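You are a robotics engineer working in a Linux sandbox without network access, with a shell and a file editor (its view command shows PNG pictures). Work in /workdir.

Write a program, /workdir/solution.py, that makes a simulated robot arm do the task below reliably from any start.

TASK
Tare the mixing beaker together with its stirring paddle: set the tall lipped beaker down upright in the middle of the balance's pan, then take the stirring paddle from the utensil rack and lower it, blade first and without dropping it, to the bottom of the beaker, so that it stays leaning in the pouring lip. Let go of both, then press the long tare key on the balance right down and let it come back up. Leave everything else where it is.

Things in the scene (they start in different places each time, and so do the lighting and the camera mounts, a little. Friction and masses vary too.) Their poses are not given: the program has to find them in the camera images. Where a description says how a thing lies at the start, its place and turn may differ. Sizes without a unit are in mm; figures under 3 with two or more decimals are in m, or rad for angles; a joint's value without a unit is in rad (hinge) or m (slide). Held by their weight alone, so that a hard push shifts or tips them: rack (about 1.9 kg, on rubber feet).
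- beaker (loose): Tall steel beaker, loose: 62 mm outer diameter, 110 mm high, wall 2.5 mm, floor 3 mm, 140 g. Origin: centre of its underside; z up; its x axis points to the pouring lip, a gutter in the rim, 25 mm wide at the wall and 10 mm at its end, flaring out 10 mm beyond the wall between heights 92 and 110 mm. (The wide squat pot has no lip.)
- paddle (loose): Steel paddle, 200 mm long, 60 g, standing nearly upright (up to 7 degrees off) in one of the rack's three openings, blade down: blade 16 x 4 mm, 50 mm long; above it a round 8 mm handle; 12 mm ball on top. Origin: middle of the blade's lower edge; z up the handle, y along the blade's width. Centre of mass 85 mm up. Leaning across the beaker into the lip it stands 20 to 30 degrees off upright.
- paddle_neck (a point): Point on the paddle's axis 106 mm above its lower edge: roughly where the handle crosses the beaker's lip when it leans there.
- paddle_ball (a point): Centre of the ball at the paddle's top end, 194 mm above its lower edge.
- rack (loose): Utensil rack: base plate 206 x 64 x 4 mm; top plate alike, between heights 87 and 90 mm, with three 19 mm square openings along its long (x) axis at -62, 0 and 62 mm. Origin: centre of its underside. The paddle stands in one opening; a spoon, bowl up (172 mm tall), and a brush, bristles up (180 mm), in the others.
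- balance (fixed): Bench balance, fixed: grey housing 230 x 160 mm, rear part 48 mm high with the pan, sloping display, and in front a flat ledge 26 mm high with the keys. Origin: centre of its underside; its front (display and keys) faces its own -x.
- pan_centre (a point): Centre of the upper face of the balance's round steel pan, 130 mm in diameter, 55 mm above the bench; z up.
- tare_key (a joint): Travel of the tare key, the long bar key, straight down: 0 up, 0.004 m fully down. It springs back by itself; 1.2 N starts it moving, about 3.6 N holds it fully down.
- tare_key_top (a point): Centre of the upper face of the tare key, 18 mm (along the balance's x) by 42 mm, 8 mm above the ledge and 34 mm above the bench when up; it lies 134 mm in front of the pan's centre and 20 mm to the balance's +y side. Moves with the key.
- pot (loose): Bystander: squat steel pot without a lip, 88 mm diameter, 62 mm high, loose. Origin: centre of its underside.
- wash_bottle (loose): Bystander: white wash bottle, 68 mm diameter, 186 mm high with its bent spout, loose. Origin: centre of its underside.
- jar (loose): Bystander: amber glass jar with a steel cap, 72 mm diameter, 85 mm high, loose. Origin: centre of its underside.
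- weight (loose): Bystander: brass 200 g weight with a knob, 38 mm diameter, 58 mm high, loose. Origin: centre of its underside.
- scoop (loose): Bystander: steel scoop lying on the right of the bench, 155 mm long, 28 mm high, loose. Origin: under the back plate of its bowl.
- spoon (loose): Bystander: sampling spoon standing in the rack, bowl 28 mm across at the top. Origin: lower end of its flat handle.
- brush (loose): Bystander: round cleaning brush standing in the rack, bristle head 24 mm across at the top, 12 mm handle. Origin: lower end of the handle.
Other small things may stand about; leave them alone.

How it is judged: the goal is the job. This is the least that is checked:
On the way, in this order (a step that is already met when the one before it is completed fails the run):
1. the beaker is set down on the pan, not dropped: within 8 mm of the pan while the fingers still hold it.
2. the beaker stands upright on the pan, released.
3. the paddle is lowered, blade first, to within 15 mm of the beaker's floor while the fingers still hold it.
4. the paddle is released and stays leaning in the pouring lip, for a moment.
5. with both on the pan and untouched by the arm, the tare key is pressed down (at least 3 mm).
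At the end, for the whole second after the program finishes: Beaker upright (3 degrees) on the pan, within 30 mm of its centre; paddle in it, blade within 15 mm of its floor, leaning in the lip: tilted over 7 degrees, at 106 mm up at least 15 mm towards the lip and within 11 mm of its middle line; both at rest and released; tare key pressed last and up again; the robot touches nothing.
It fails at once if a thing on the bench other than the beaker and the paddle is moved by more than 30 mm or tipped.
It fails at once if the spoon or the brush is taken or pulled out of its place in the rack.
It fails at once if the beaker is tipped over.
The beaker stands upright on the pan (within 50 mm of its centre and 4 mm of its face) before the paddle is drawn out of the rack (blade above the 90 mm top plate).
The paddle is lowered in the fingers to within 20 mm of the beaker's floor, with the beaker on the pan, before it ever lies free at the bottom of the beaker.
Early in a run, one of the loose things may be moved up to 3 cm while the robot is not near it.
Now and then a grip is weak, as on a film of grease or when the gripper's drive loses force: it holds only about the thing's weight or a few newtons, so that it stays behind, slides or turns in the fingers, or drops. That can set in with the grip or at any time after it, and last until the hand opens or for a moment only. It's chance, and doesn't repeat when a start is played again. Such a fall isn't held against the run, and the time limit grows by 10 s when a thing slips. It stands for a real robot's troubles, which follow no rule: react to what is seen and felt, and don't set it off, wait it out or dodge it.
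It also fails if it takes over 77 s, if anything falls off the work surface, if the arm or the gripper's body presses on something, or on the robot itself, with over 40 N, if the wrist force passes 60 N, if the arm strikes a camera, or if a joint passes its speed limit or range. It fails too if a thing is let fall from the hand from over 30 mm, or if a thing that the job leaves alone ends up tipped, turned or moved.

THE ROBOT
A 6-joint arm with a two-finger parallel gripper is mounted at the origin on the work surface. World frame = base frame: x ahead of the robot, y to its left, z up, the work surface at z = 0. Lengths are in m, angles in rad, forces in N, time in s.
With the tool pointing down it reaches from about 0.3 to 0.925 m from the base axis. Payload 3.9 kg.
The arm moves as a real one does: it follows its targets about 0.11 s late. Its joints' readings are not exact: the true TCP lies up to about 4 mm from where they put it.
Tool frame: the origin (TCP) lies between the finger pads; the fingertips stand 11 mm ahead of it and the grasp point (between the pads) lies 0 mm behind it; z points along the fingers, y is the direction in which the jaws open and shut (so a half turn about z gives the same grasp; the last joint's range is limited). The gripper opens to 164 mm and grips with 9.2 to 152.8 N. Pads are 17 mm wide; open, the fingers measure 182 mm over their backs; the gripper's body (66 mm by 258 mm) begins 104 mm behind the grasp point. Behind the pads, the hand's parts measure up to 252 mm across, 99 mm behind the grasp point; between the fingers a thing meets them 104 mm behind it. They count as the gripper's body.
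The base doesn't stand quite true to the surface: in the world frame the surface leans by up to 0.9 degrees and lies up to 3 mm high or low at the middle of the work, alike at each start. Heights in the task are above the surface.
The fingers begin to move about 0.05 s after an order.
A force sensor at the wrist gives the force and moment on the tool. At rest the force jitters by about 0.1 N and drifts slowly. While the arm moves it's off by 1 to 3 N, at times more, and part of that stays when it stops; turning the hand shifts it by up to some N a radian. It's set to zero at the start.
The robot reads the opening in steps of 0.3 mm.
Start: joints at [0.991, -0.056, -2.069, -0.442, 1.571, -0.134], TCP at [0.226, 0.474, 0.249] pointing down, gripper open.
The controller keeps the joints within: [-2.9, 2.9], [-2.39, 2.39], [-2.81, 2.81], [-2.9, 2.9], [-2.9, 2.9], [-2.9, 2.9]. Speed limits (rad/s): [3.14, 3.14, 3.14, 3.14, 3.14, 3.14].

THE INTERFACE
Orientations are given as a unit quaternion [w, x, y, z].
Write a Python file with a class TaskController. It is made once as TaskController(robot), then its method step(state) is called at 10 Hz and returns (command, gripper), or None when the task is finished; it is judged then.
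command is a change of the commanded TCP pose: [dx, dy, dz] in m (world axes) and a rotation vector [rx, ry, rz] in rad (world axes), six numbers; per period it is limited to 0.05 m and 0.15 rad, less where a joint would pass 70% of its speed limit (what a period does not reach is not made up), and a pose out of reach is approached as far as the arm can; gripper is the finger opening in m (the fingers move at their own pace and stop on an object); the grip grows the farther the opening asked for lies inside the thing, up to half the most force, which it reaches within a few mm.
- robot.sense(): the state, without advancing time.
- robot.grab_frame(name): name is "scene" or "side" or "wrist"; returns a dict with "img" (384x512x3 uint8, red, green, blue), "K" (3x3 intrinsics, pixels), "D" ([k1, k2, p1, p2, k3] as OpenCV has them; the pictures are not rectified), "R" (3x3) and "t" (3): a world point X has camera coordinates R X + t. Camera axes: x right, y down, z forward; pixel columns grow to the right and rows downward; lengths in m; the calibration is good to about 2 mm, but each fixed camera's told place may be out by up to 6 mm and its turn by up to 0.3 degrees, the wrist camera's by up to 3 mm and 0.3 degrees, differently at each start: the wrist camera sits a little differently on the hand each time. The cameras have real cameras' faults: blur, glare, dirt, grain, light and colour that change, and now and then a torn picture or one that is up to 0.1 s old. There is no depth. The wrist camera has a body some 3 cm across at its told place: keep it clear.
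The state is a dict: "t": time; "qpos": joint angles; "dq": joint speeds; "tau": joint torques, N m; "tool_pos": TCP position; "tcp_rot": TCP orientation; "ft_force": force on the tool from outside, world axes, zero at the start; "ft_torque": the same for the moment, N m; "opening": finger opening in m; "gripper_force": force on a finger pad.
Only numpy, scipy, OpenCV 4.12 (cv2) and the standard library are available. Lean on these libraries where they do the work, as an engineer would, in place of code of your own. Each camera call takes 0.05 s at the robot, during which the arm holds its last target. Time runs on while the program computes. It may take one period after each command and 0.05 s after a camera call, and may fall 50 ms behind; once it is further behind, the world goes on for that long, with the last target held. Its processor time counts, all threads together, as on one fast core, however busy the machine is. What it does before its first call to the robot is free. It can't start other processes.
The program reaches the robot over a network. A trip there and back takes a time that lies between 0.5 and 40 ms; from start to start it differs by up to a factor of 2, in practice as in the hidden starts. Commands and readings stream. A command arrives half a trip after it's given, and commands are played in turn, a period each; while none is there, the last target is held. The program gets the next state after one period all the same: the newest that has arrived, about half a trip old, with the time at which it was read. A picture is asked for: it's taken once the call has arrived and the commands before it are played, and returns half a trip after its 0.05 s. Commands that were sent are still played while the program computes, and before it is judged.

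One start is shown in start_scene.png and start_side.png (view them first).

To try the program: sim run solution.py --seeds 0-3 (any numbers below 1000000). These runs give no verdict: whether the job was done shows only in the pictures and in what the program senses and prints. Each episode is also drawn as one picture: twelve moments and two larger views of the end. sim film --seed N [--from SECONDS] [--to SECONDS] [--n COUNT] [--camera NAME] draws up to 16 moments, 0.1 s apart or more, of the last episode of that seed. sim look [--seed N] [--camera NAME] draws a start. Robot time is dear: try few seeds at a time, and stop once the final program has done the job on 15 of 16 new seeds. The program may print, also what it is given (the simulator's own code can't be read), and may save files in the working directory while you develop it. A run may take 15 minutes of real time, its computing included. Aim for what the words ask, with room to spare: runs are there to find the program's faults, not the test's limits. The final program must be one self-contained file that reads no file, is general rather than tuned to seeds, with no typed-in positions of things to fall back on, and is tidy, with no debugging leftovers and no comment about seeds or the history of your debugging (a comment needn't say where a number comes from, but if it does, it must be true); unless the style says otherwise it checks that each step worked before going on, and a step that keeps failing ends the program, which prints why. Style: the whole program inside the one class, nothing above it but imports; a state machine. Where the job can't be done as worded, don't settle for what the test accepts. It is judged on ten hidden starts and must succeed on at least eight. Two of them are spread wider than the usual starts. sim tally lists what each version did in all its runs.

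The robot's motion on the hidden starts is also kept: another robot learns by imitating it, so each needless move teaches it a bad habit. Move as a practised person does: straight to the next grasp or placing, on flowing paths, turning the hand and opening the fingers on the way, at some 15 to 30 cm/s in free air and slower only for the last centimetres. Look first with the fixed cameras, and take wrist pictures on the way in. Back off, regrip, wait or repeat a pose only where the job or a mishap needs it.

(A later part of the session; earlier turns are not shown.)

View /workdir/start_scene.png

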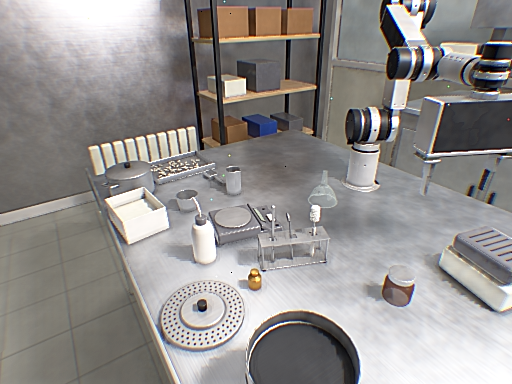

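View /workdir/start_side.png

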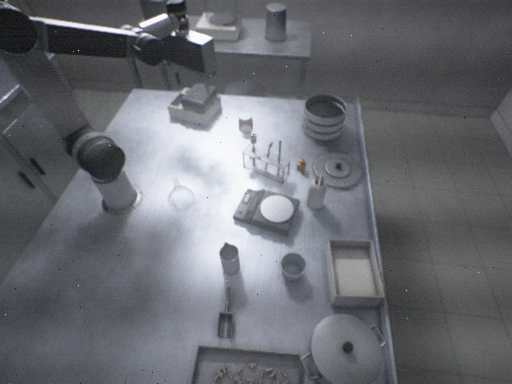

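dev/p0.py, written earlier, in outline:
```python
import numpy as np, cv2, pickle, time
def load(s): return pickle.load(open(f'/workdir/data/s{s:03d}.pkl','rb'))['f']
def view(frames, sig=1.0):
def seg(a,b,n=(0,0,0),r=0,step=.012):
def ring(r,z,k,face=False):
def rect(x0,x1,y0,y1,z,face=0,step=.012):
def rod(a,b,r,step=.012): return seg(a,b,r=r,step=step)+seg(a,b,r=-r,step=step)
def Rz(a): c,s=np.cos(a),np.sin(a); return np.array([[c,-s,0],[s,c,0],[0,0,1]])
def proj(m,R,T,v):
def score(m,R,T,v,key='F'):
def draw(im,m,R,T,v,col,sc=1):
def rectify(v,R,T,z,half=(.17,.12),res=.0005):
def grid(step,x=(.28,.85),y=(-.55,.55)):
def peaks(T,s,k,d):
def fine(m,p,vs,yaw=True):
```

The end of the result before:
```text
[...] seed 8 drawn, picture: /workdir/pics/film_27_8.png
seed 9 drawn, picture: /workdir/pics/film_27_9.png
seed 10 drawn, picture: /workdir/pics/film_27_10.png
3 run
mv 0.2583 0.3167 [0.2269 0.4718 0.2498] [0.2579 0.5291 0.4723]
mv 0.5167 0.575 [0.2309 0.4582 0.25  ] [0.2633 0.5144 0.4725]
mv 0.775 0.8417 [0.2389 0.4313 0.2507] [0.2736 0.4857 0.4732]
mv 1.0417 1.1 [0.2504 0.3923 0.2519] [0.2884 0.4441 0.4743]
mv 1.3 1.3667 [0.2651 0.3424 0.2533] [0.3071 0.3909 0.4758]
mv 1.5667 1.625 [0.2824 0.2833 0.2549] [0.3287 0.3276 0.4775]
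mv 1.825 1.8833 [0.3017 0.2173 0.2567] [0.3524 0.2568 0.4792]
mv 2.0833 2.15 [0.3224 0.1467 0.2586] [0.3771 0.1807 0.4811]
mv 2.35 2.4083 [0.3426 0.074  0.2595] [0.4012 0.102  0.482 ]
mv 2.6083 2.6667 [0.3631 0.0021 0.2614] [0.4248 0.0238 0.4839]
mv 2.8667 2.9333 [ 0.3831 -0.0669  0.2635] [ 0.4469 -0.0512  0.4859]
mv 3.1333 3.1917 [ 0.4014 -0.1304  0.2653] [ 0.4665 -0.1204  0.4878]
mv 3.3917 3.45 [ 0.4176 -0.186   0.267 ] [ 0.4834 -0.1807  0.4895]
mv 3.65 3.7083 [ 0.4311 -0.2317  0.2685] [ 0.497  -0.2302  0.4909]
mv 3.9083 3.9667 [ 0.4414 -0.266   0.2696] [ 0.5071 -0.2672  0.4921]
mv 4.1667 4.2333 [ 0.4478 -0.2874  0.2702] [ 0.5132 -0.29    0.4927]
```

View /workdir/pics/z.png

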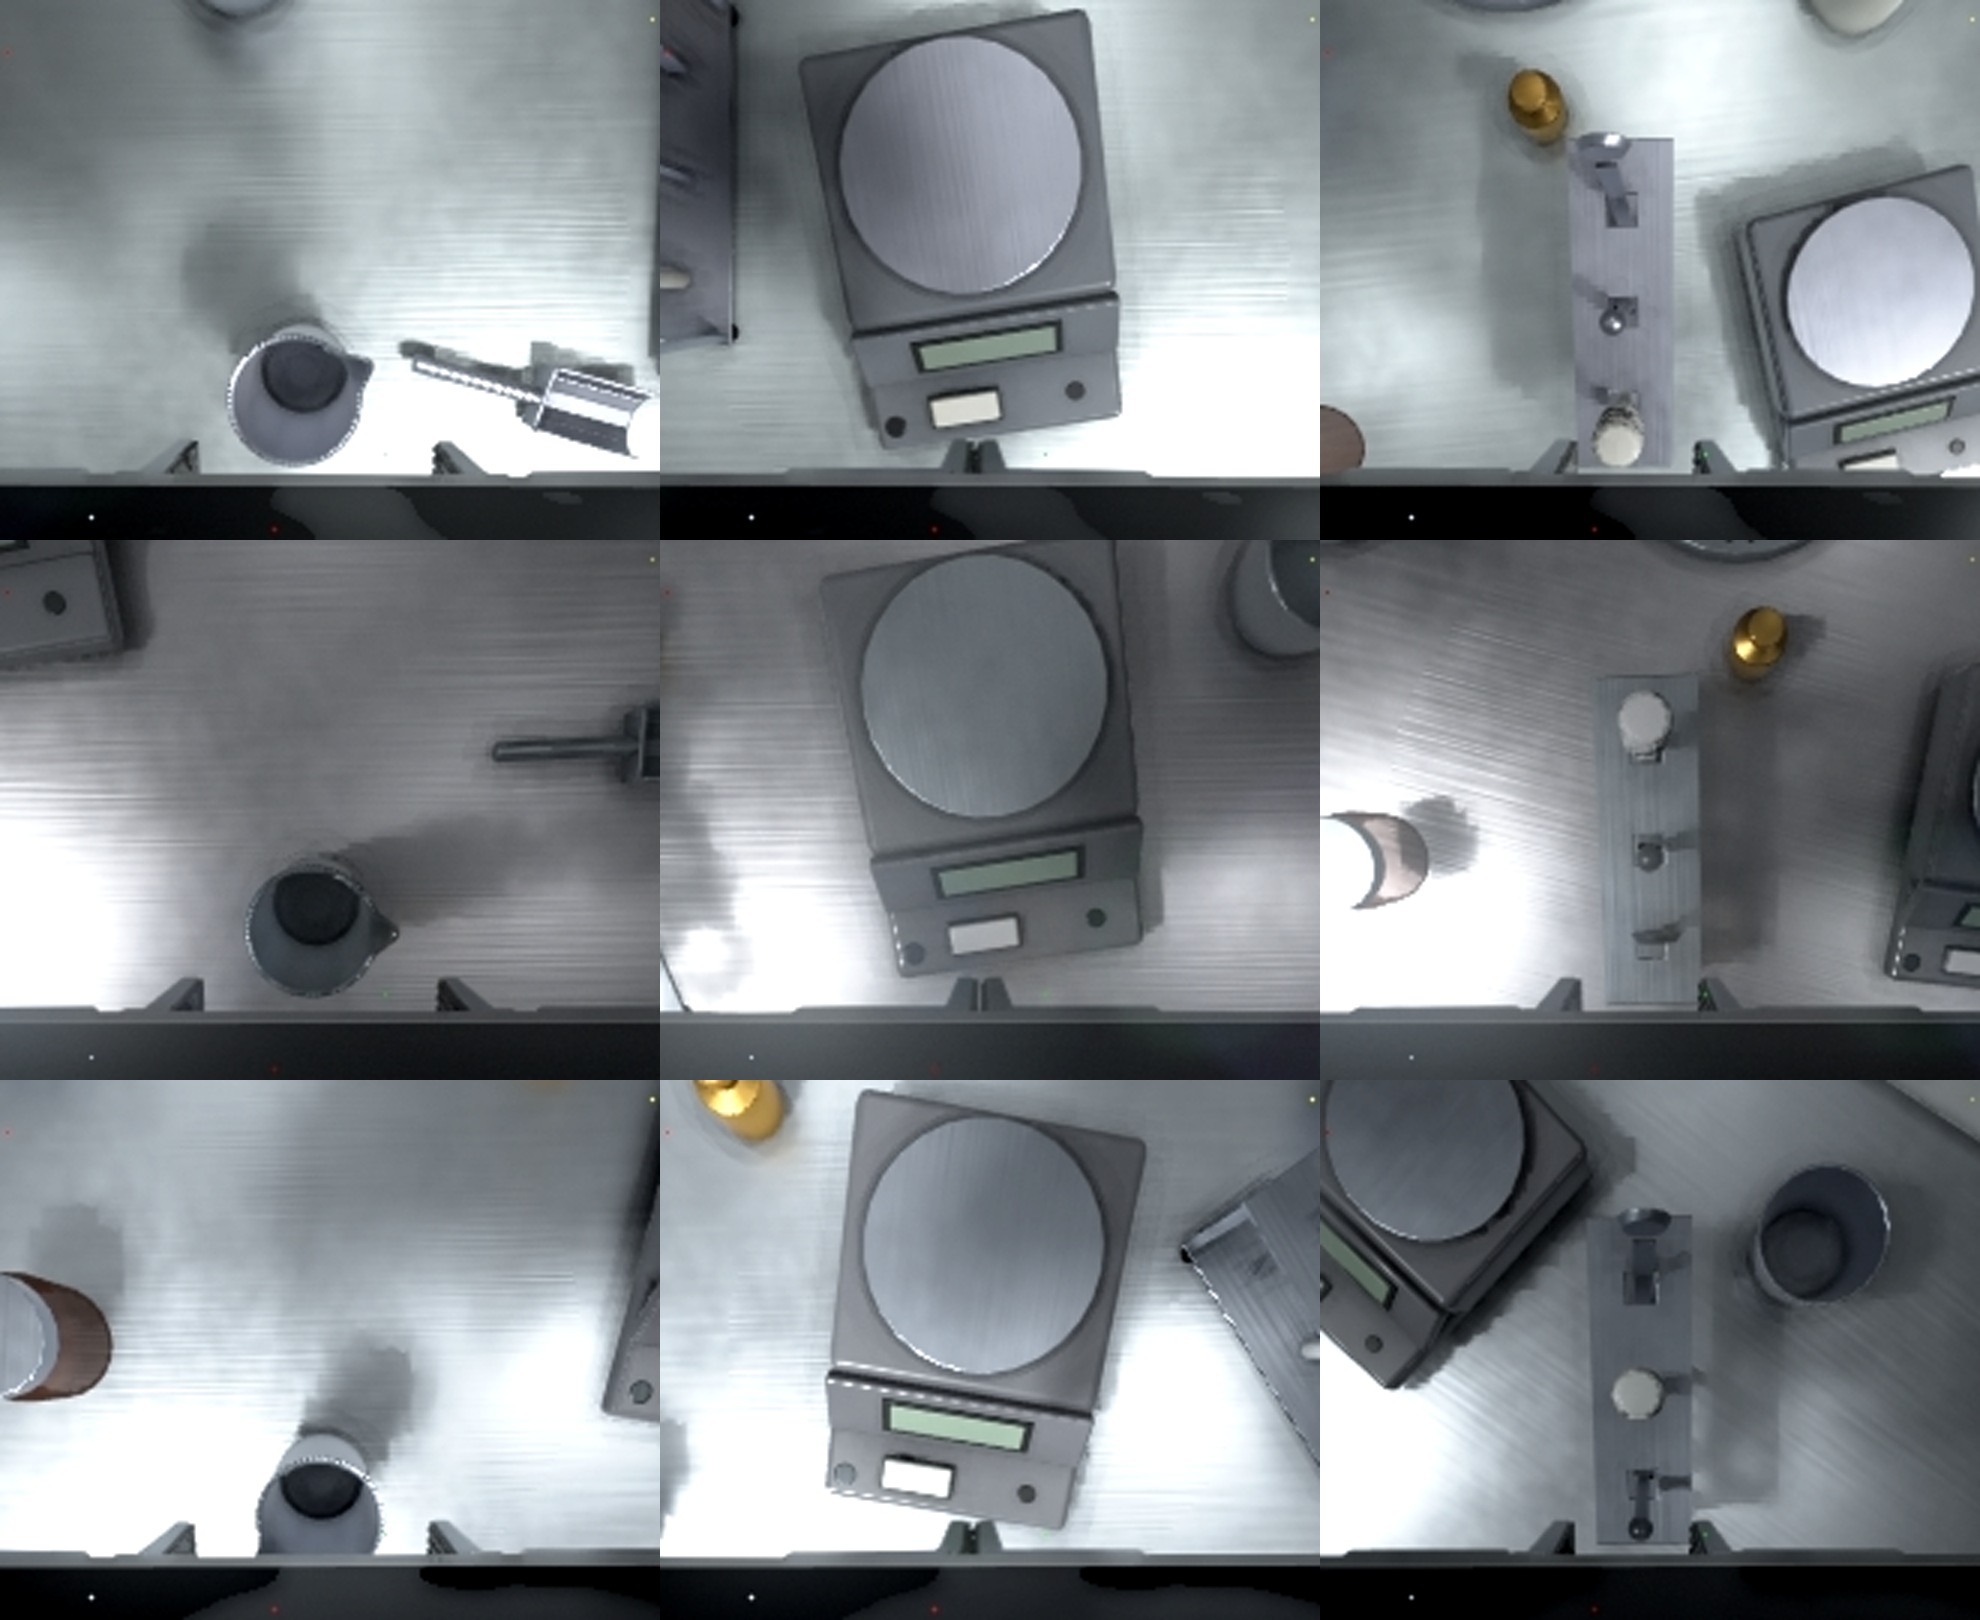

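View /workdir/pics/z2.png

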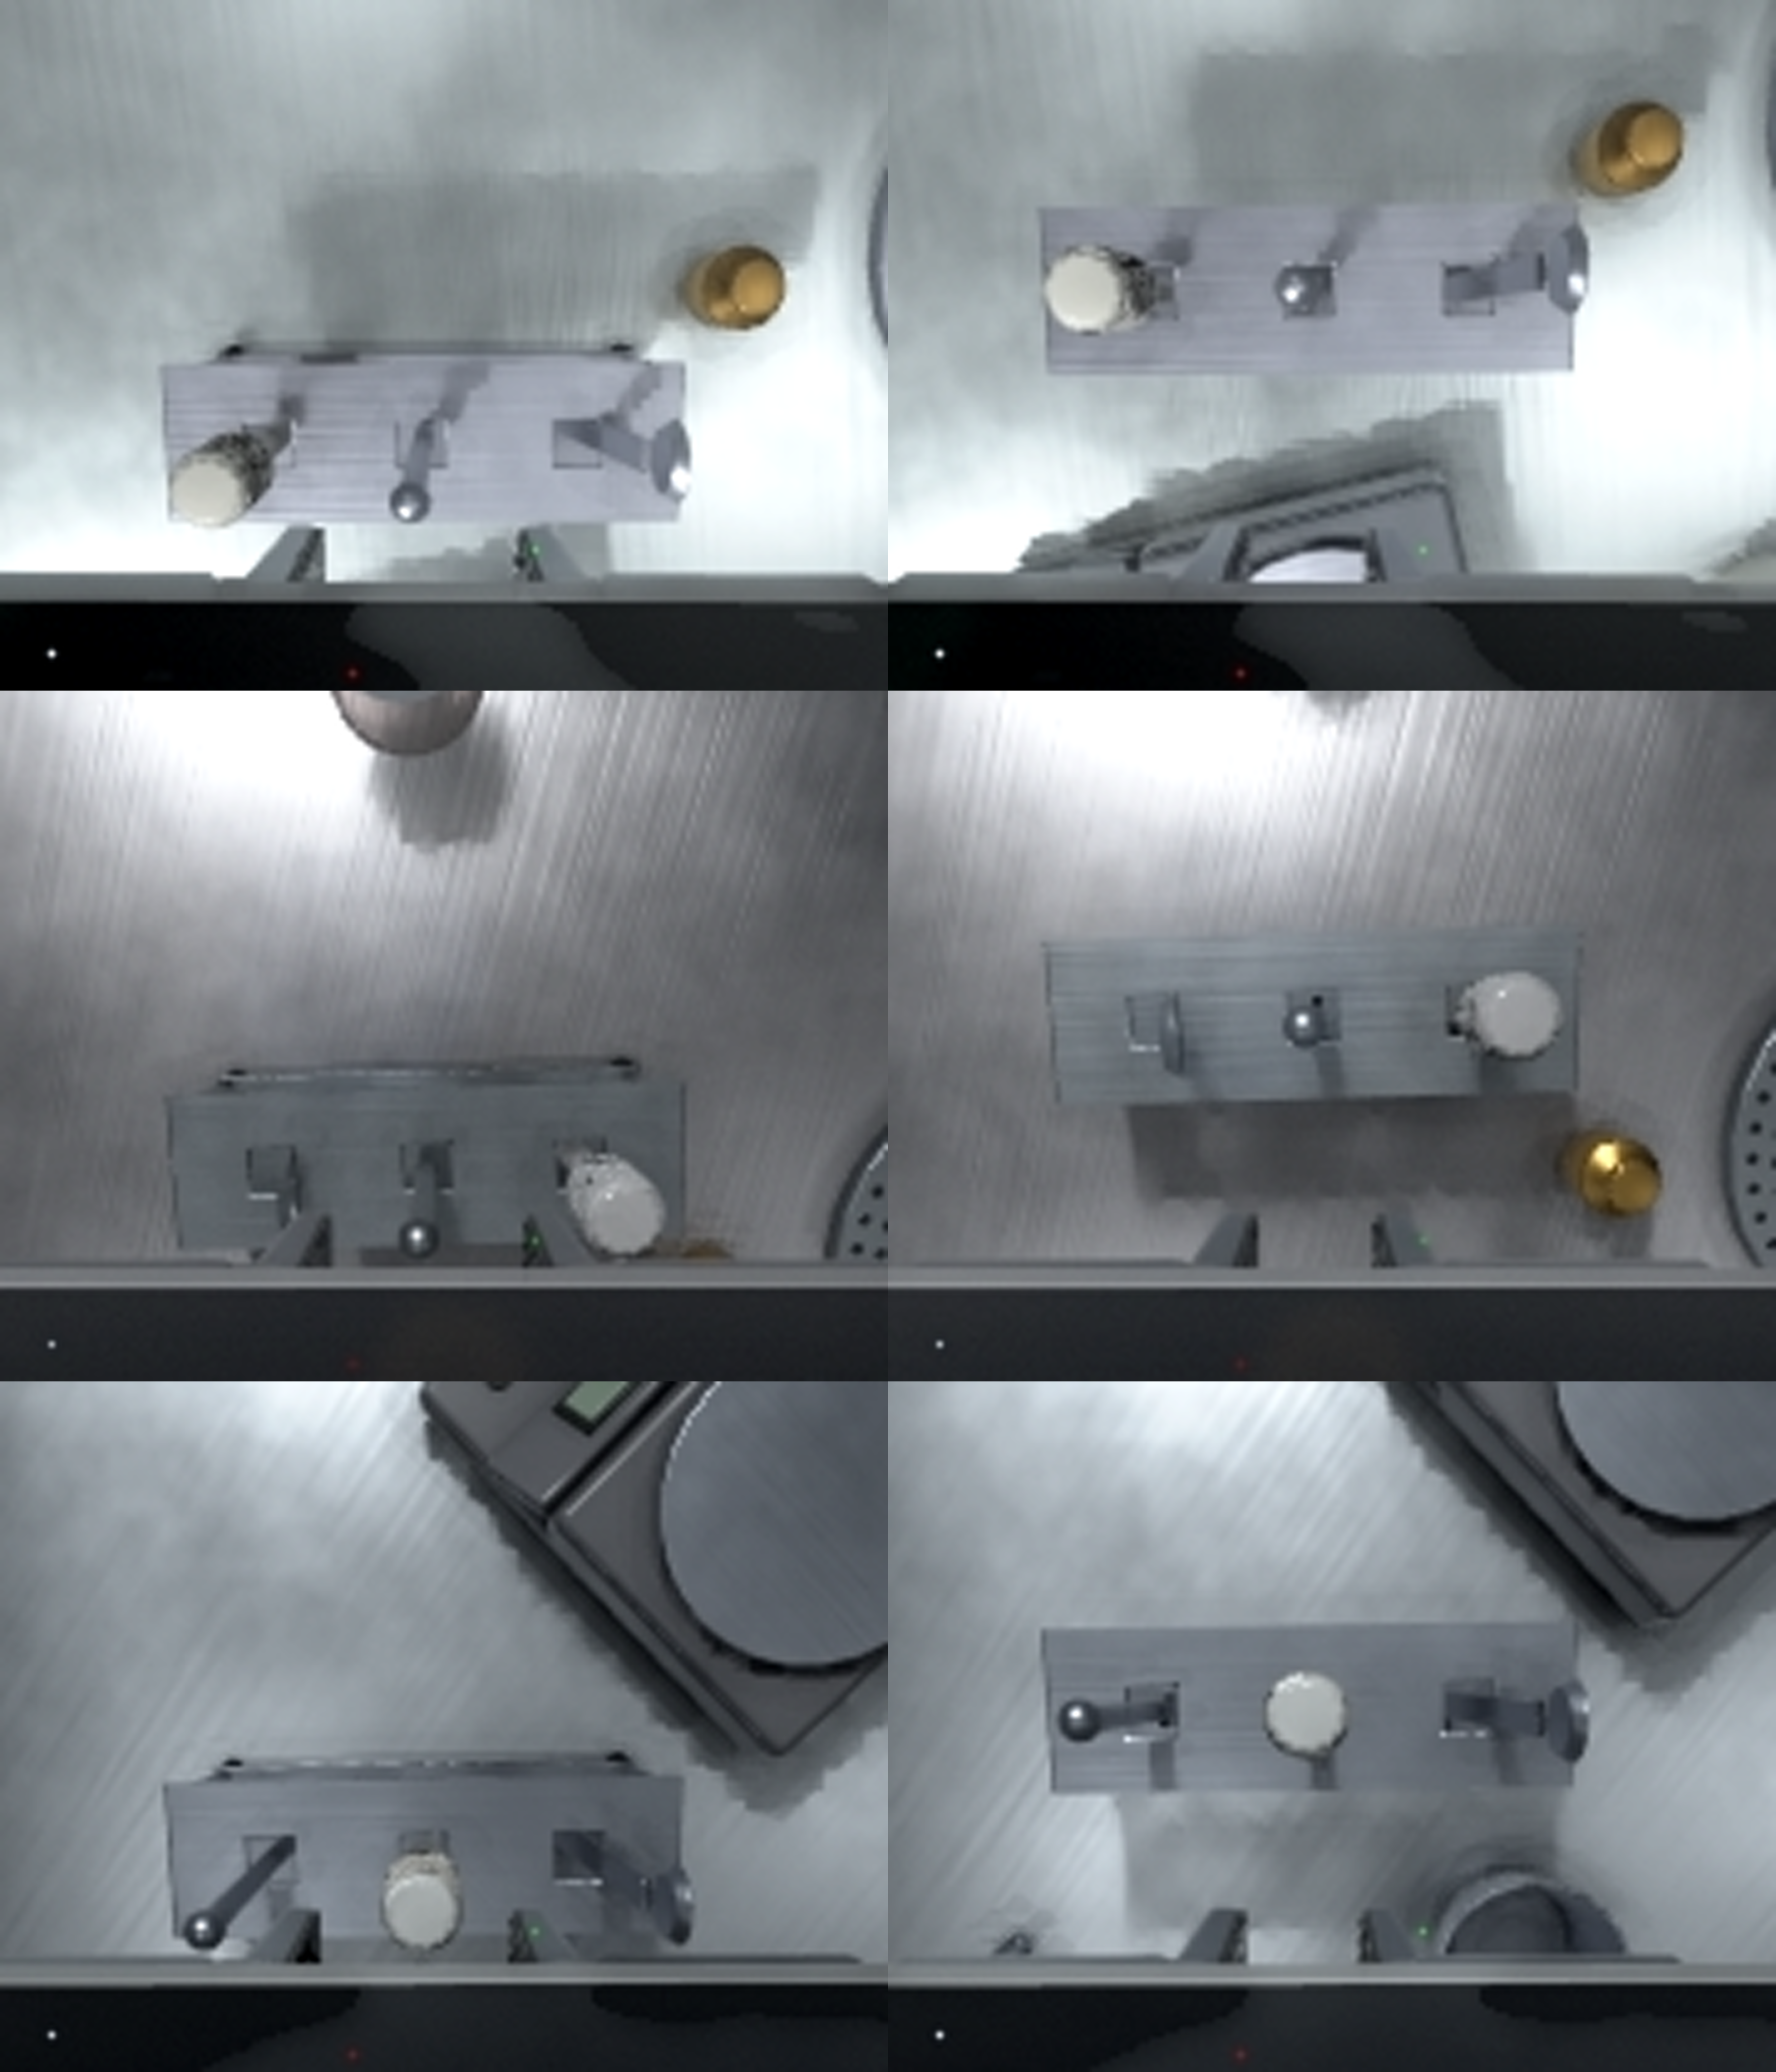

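```bash
cd /workdir; cat > dev/t1.py <<'E'
import sys; sys.path.insert(0,'dev')
from p0 import *
res=pickle.load(open('data/coarse.pk','rb'))
ims=[]
for s in (5,6,8,9,11,14,15,17,18,19,20,22):
    f=load(s); v=view(f[0::3]); r=res[s][2]
    c=v['K']@(v['R']@[r[1],r[2],.09]+v['t']); u,w=int(c[0]/c[2]),int(c[1]/c[2])
    im=v['img'][w-45:w+45,u-42:u+42,::-1]; im=(im-im.min())/(np.percentile(im,99)-im.min())*255
    ims.append(cv2.resize(im,None,fx=6,fy=6,interpolation=cv2.INTER_CUBIC))
cv2.imwrite('pics/z.png',np.vstack([np.hstack(ims[i:i+4]) for i in (0,4,8)]))
log,fr=pickle.load(open('data/fly10.pkl','rb'))
for l in log[::2]: print('%.2f'%l['t'],l['tool_pos'].round(4),l['ft_force'].round(2),l['ft_torque'].round(3),round(l['opening'],4),round(l['gripper_force'],1))
for f in fr[-5:-2]:
    from scipy.spatial.transform import Rotation as Rot
    R=Rot.from_quat(f['st2']['tcp_rot'],scalar_first=True).as_matrix()
    print(R.T@(-f['R'].T@f['t']-f['st2']['tool_pos']),f['R']@R)
E
python3 dev/t1.py
```

View /workdir/pics/z.png

View /workdir/pics/film_27_10.png

```text
0.00 [0.2262 0.4733 0.249 ] [0. 0. 0.] [-0.005  0.003  0.002] 0.1642 0.0
0.25 [0.2306 0.471  0.2501] [-1.41  0.99 -0.6 ] [0.073 0.104 0.01 ] 0.1478 0.0
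0.51 [0.2539 0.4552 0.2524] [-1.35  1.38  1.71] [0.071 0.116 0.003] 0.1097 0.0
0.76 [0.2941 0.4268 0.2553] [ 0.01  1.63 -1.  ] [0.04  0.098 0.015] 0.1001 0.0
1.01 [0.3433 0.3934 0.261 ] [ 1.07  0.88 -2.19] [0.008 0.043 0.005] 0.0999 0.0
1.27 [0.3896 0.3615 0.2657] [ 1.58  1.63 -0.86] [-0.033  0.013  0.004] 0.0999 0.0
1.52 [0.4224 0.3388 0.269 ] [2.95 1.19 0.11] [-0.09  -0.041 -0.004] 0.0999 0.0
1.77 [0.4352 0.3305 0.2703] [1.81 1.54 0.19] [-0.078 -0.026 -0.008] 0.0999 0.0
1.97 [0.436  0.3303 0.2704] [1.38 1.84 0.03] [-0.046  0.04  -0.013] 0.0999 0.0
2.23 [0.4376 0.3313 0.2568] [2.38 1.94 3.81] [-0.03   0.01   0.004] 0.0999 0.0
2.42 [0.4375 0.3312 0.1945] [ 1.49  2.12 -1.62] [-0.048  0.037  0.   ] 0.0999 0.0
2.62 [0.4359 0.3302 0.1532] [ 1.82  1.74 -2.79] [-0.066  0.055  0.005] 0.0999 0.0
2.83 [0.4367 0.3306 0.1512] [1.52 1.7  0.05] [-0.046  0.033  0.002] 0.0999 0.0
3.08 [0.435  0.3297 0.1636] [ 2.28  1.61 -4.69] [-0.046  0.046  0.006] 0.0999 0.0
3.27 [0.4366 0.3306 0.2255] [1.26 2.38 1.12] [-0.024 -0.004  0.003] 0.0999 0.0
3.48 [0.4368 0.3307 0.2673] [2.07 1.69 2.72] [-0.033  0.026  0.001] 0.0999 0.0
3.67 [0.4358 0.3301 0.2694] [ 1.83  1.61 -0.22] [-0.043  0.03   0.005] 0.0999 0.0
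3.93 [0.4387 0.3239 0.2712] [1.72 3.51 0.7 ] [0.136 0.077 0.004] 0.0999 0.0
4.18 [0.4492 0.2872 0.2708] [1.42 3.55 0.87] [0.132 0.08  0.01 ] 0.0999 0.0
4.43 [0.4676 0.2244 0.2709] [ 1.56  1.78 -0.01] [ 0.079  0.068 -0.006] 0.0999 0.0
4.69 [0.4885 0.1517 0.2709] [ 1.08  1.49 -0.39] [0.013 0.032 0.004] 0.0999 0.0
4.94 [0.5051 0.0885 0.2702] [2.56 2.   0.36] [-0.114  0.027 -0.007] 0.0999 0.0
5.19 [0.5156 0.0521 0.2703] [ 1.26  1.   -0.76] [-0.176 -0.021 -0.006] 0.0999 0.0
5.45 [0.518  0.0455 0.2704] [ 1.73  1.73 -0.31] [-0.056  0.034 -0.001] 0.0999 0.0
5.70 [0.5186 0.0454 0.2695] [2.66 1.76 2.87] [-0.052 -0.069 -0.004] 0.0969 0.0
5.90 [0.5085 0.0454 0.229 ] [1.92 2.53 2.02] [-0.05  -0.031 -0.003] 0.0693 0.0
6.10 [0.4894 0.0454 0.1665] [-0.83  1.18 -3.13] [-0.048  0.183  0.008] 0.0394 0.0
6.30 [0.4849 0.0454 0.1514] [ 1.35  1.73 -0.53] [-0.058  0.038 -0.002] 0.0095 0.0
6.55 [0.4844 0.0454 0.1521] [ 0.25  1.86 -2.93] [-0.038  0.141 -0.003] 0.0038 0.0
6.75 [0.496  0.0448 0.1909] [ 0.87  2.11 -2.63] [-0.047  0.041  0.001] 0.0314 0.0
6.95 [0.5147 0.0445 0.2538] [2.79 1.64 3.91] [-0.048 -0.095  0.007] 0.0494 0.0
7.15 [0.518  0.0447 0.2692] [ 1.97  1.58 -0.33] [-0.047  0.031  0.007] 0.0499 0.0
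7.41 [0.518  0.0446 0.2698] [1.44 2.81 0.3 ] [ 0.073  0.03  -0.004] 0.0499 0.0
7.61 [0.5186 0.0247 0.2678] [1.61 3.71 0.46] [ 0.132  0.021 -0.006] 0.0499 0.0
7.81 [ 0.5184 -0.0266  0.2603] [1.9  2.99 0.62] [0.063 0.02  0.003] 0.0499 0.0
8.01 [ 0.5177 -0.0943  0.2492] [ 0.67  0.05 -0.27] [-0.062 -0.002  0.01 ] 0.0499 0.0
8.21 [ 0.5159 -0.1565  0.2379] [-1.22  0.34  0.26] [-0.154  0.025  0.014] 0.0499 0.0
8.41 [ 0.5151 -0.194   0.2318] [-0.6  -0.48 -0.12] [-0.239  0.031  0.023] 0.0499 0.0
8.61 [ 0.5152 -0.2017  0.2307] [0.3  0.81 0.46] [-0.058  0.019  0.011] 0.0499 0.0
8.86 [ 0.5155 -0.2021  0.2306] [ 0.18  1.01 -0.05] [-0.036  0.031 -0.001] 0.0499 0.0
9.06 [ 0.5168 -0.2019  0.2305] [ 0.37  0.62 -0.33] [-0.039  0.042  0.007] 0.0499 0.0
9.26 [ 0.5211 -0.1991  0.2306] [-0.09 -0.36 -0.07] [-0.017  0.036 -0.003] 0.0499 0.0
9.46 [ 0.5277 -0.1947  0.2308] [-0.23 -0.78 -0.73] [-0.014  0.027 -0.006] 0.0499 0.0
9.66 [ 0.5356 -0.189   0.2308] [-0.03  0.15  0.12] [ 0.001  0.028 -0.013] 0.0499 0.0
9.86 [ 0.544  -0.183   0.2308] [-1.07 -0.91  0.44] [ 0.018  0.014 -0.027] 0.0499 0.0
10.06 [ 0.552  -0.1773  0.2308] [-0.44 -2.13 -0.8 ] [ 0.014  0.014 -0.041] 0.0499 0.0
10.26 [ 0.5585 -0.1727  0.2308] [-0.18 -2.75  0.71] [ 0.044  0.021 -0.066] 0.0499 0.0
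10.46 [ 0.5627 -0.1696  0.2308] [ 1.37 -2.95 -0.7 ] [ 0.046  0.024 -0.065] 0.0499 0.0
10.66 [ 0.5642 -0.1683  0.2307] [ 0.8  -2.37  0.03] [ 0.044  0.031 -0.075] 0.0499 0.0
10.86 [ 0.5643 -0.1678  0.2306] [ 0.68 -2.32 -0.12] [ 0.039  0.031 -0.088] 0.0499 0.0
11.11 [ 0.5714 -0.1761  0.2307] [-0.98 -0.25  0.73] [ 0.238  0.162 -0.075] 0.0344 0.0
11.31 [ 0.5927 -0.2062  0.2306] [ 1.89 -4.48  0.06] [-0.143 -0.078 -0.072] 0.0301 0.0
11.51 [ 0.5989 -0.2158  0.2303] [ 0.95 -2.34 -0.04] [-0.004  0.01  -0.074] 0.0301 0.0
[ 0.06542905  0.00277061 -0.22245276] [[-1.01624189e-03  9.99999476e-01  1.22951487e-04]
 [-9.81485489e-01 -9.73877783e-04 -1.91534035e-01]
 [-1.91533815e-01 -3.15320010e-04  9.81485964e-01]]
[ 0.06537253  0.00280075 -0.22244334] [[-1.07950882e-03  9.99999415e-01  6.63973699e-05]
 [-9.81474888e-01 -1.04679047e-03 -1.91587965e-01]
 [-1.91587784e-01 -2.71988249e-04  9.81475444e-01]]
[ 0.06544335  0.00285154 -0.22239524] [[-8.81148969e-04  9.99999603e-01  1.33456678e-04]
 [-9.81495940e-01 -8.39290036e-04 -1.91481111e-01]
 [-1.91480923e-01 -2.99710571e-04  9.81496290e-01]]
[ WARN:0@0.920] global loadsave.cpp:1063 imwrite_ Unsupported depth image for selected encoder is fallbacked to CV_8U.
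```

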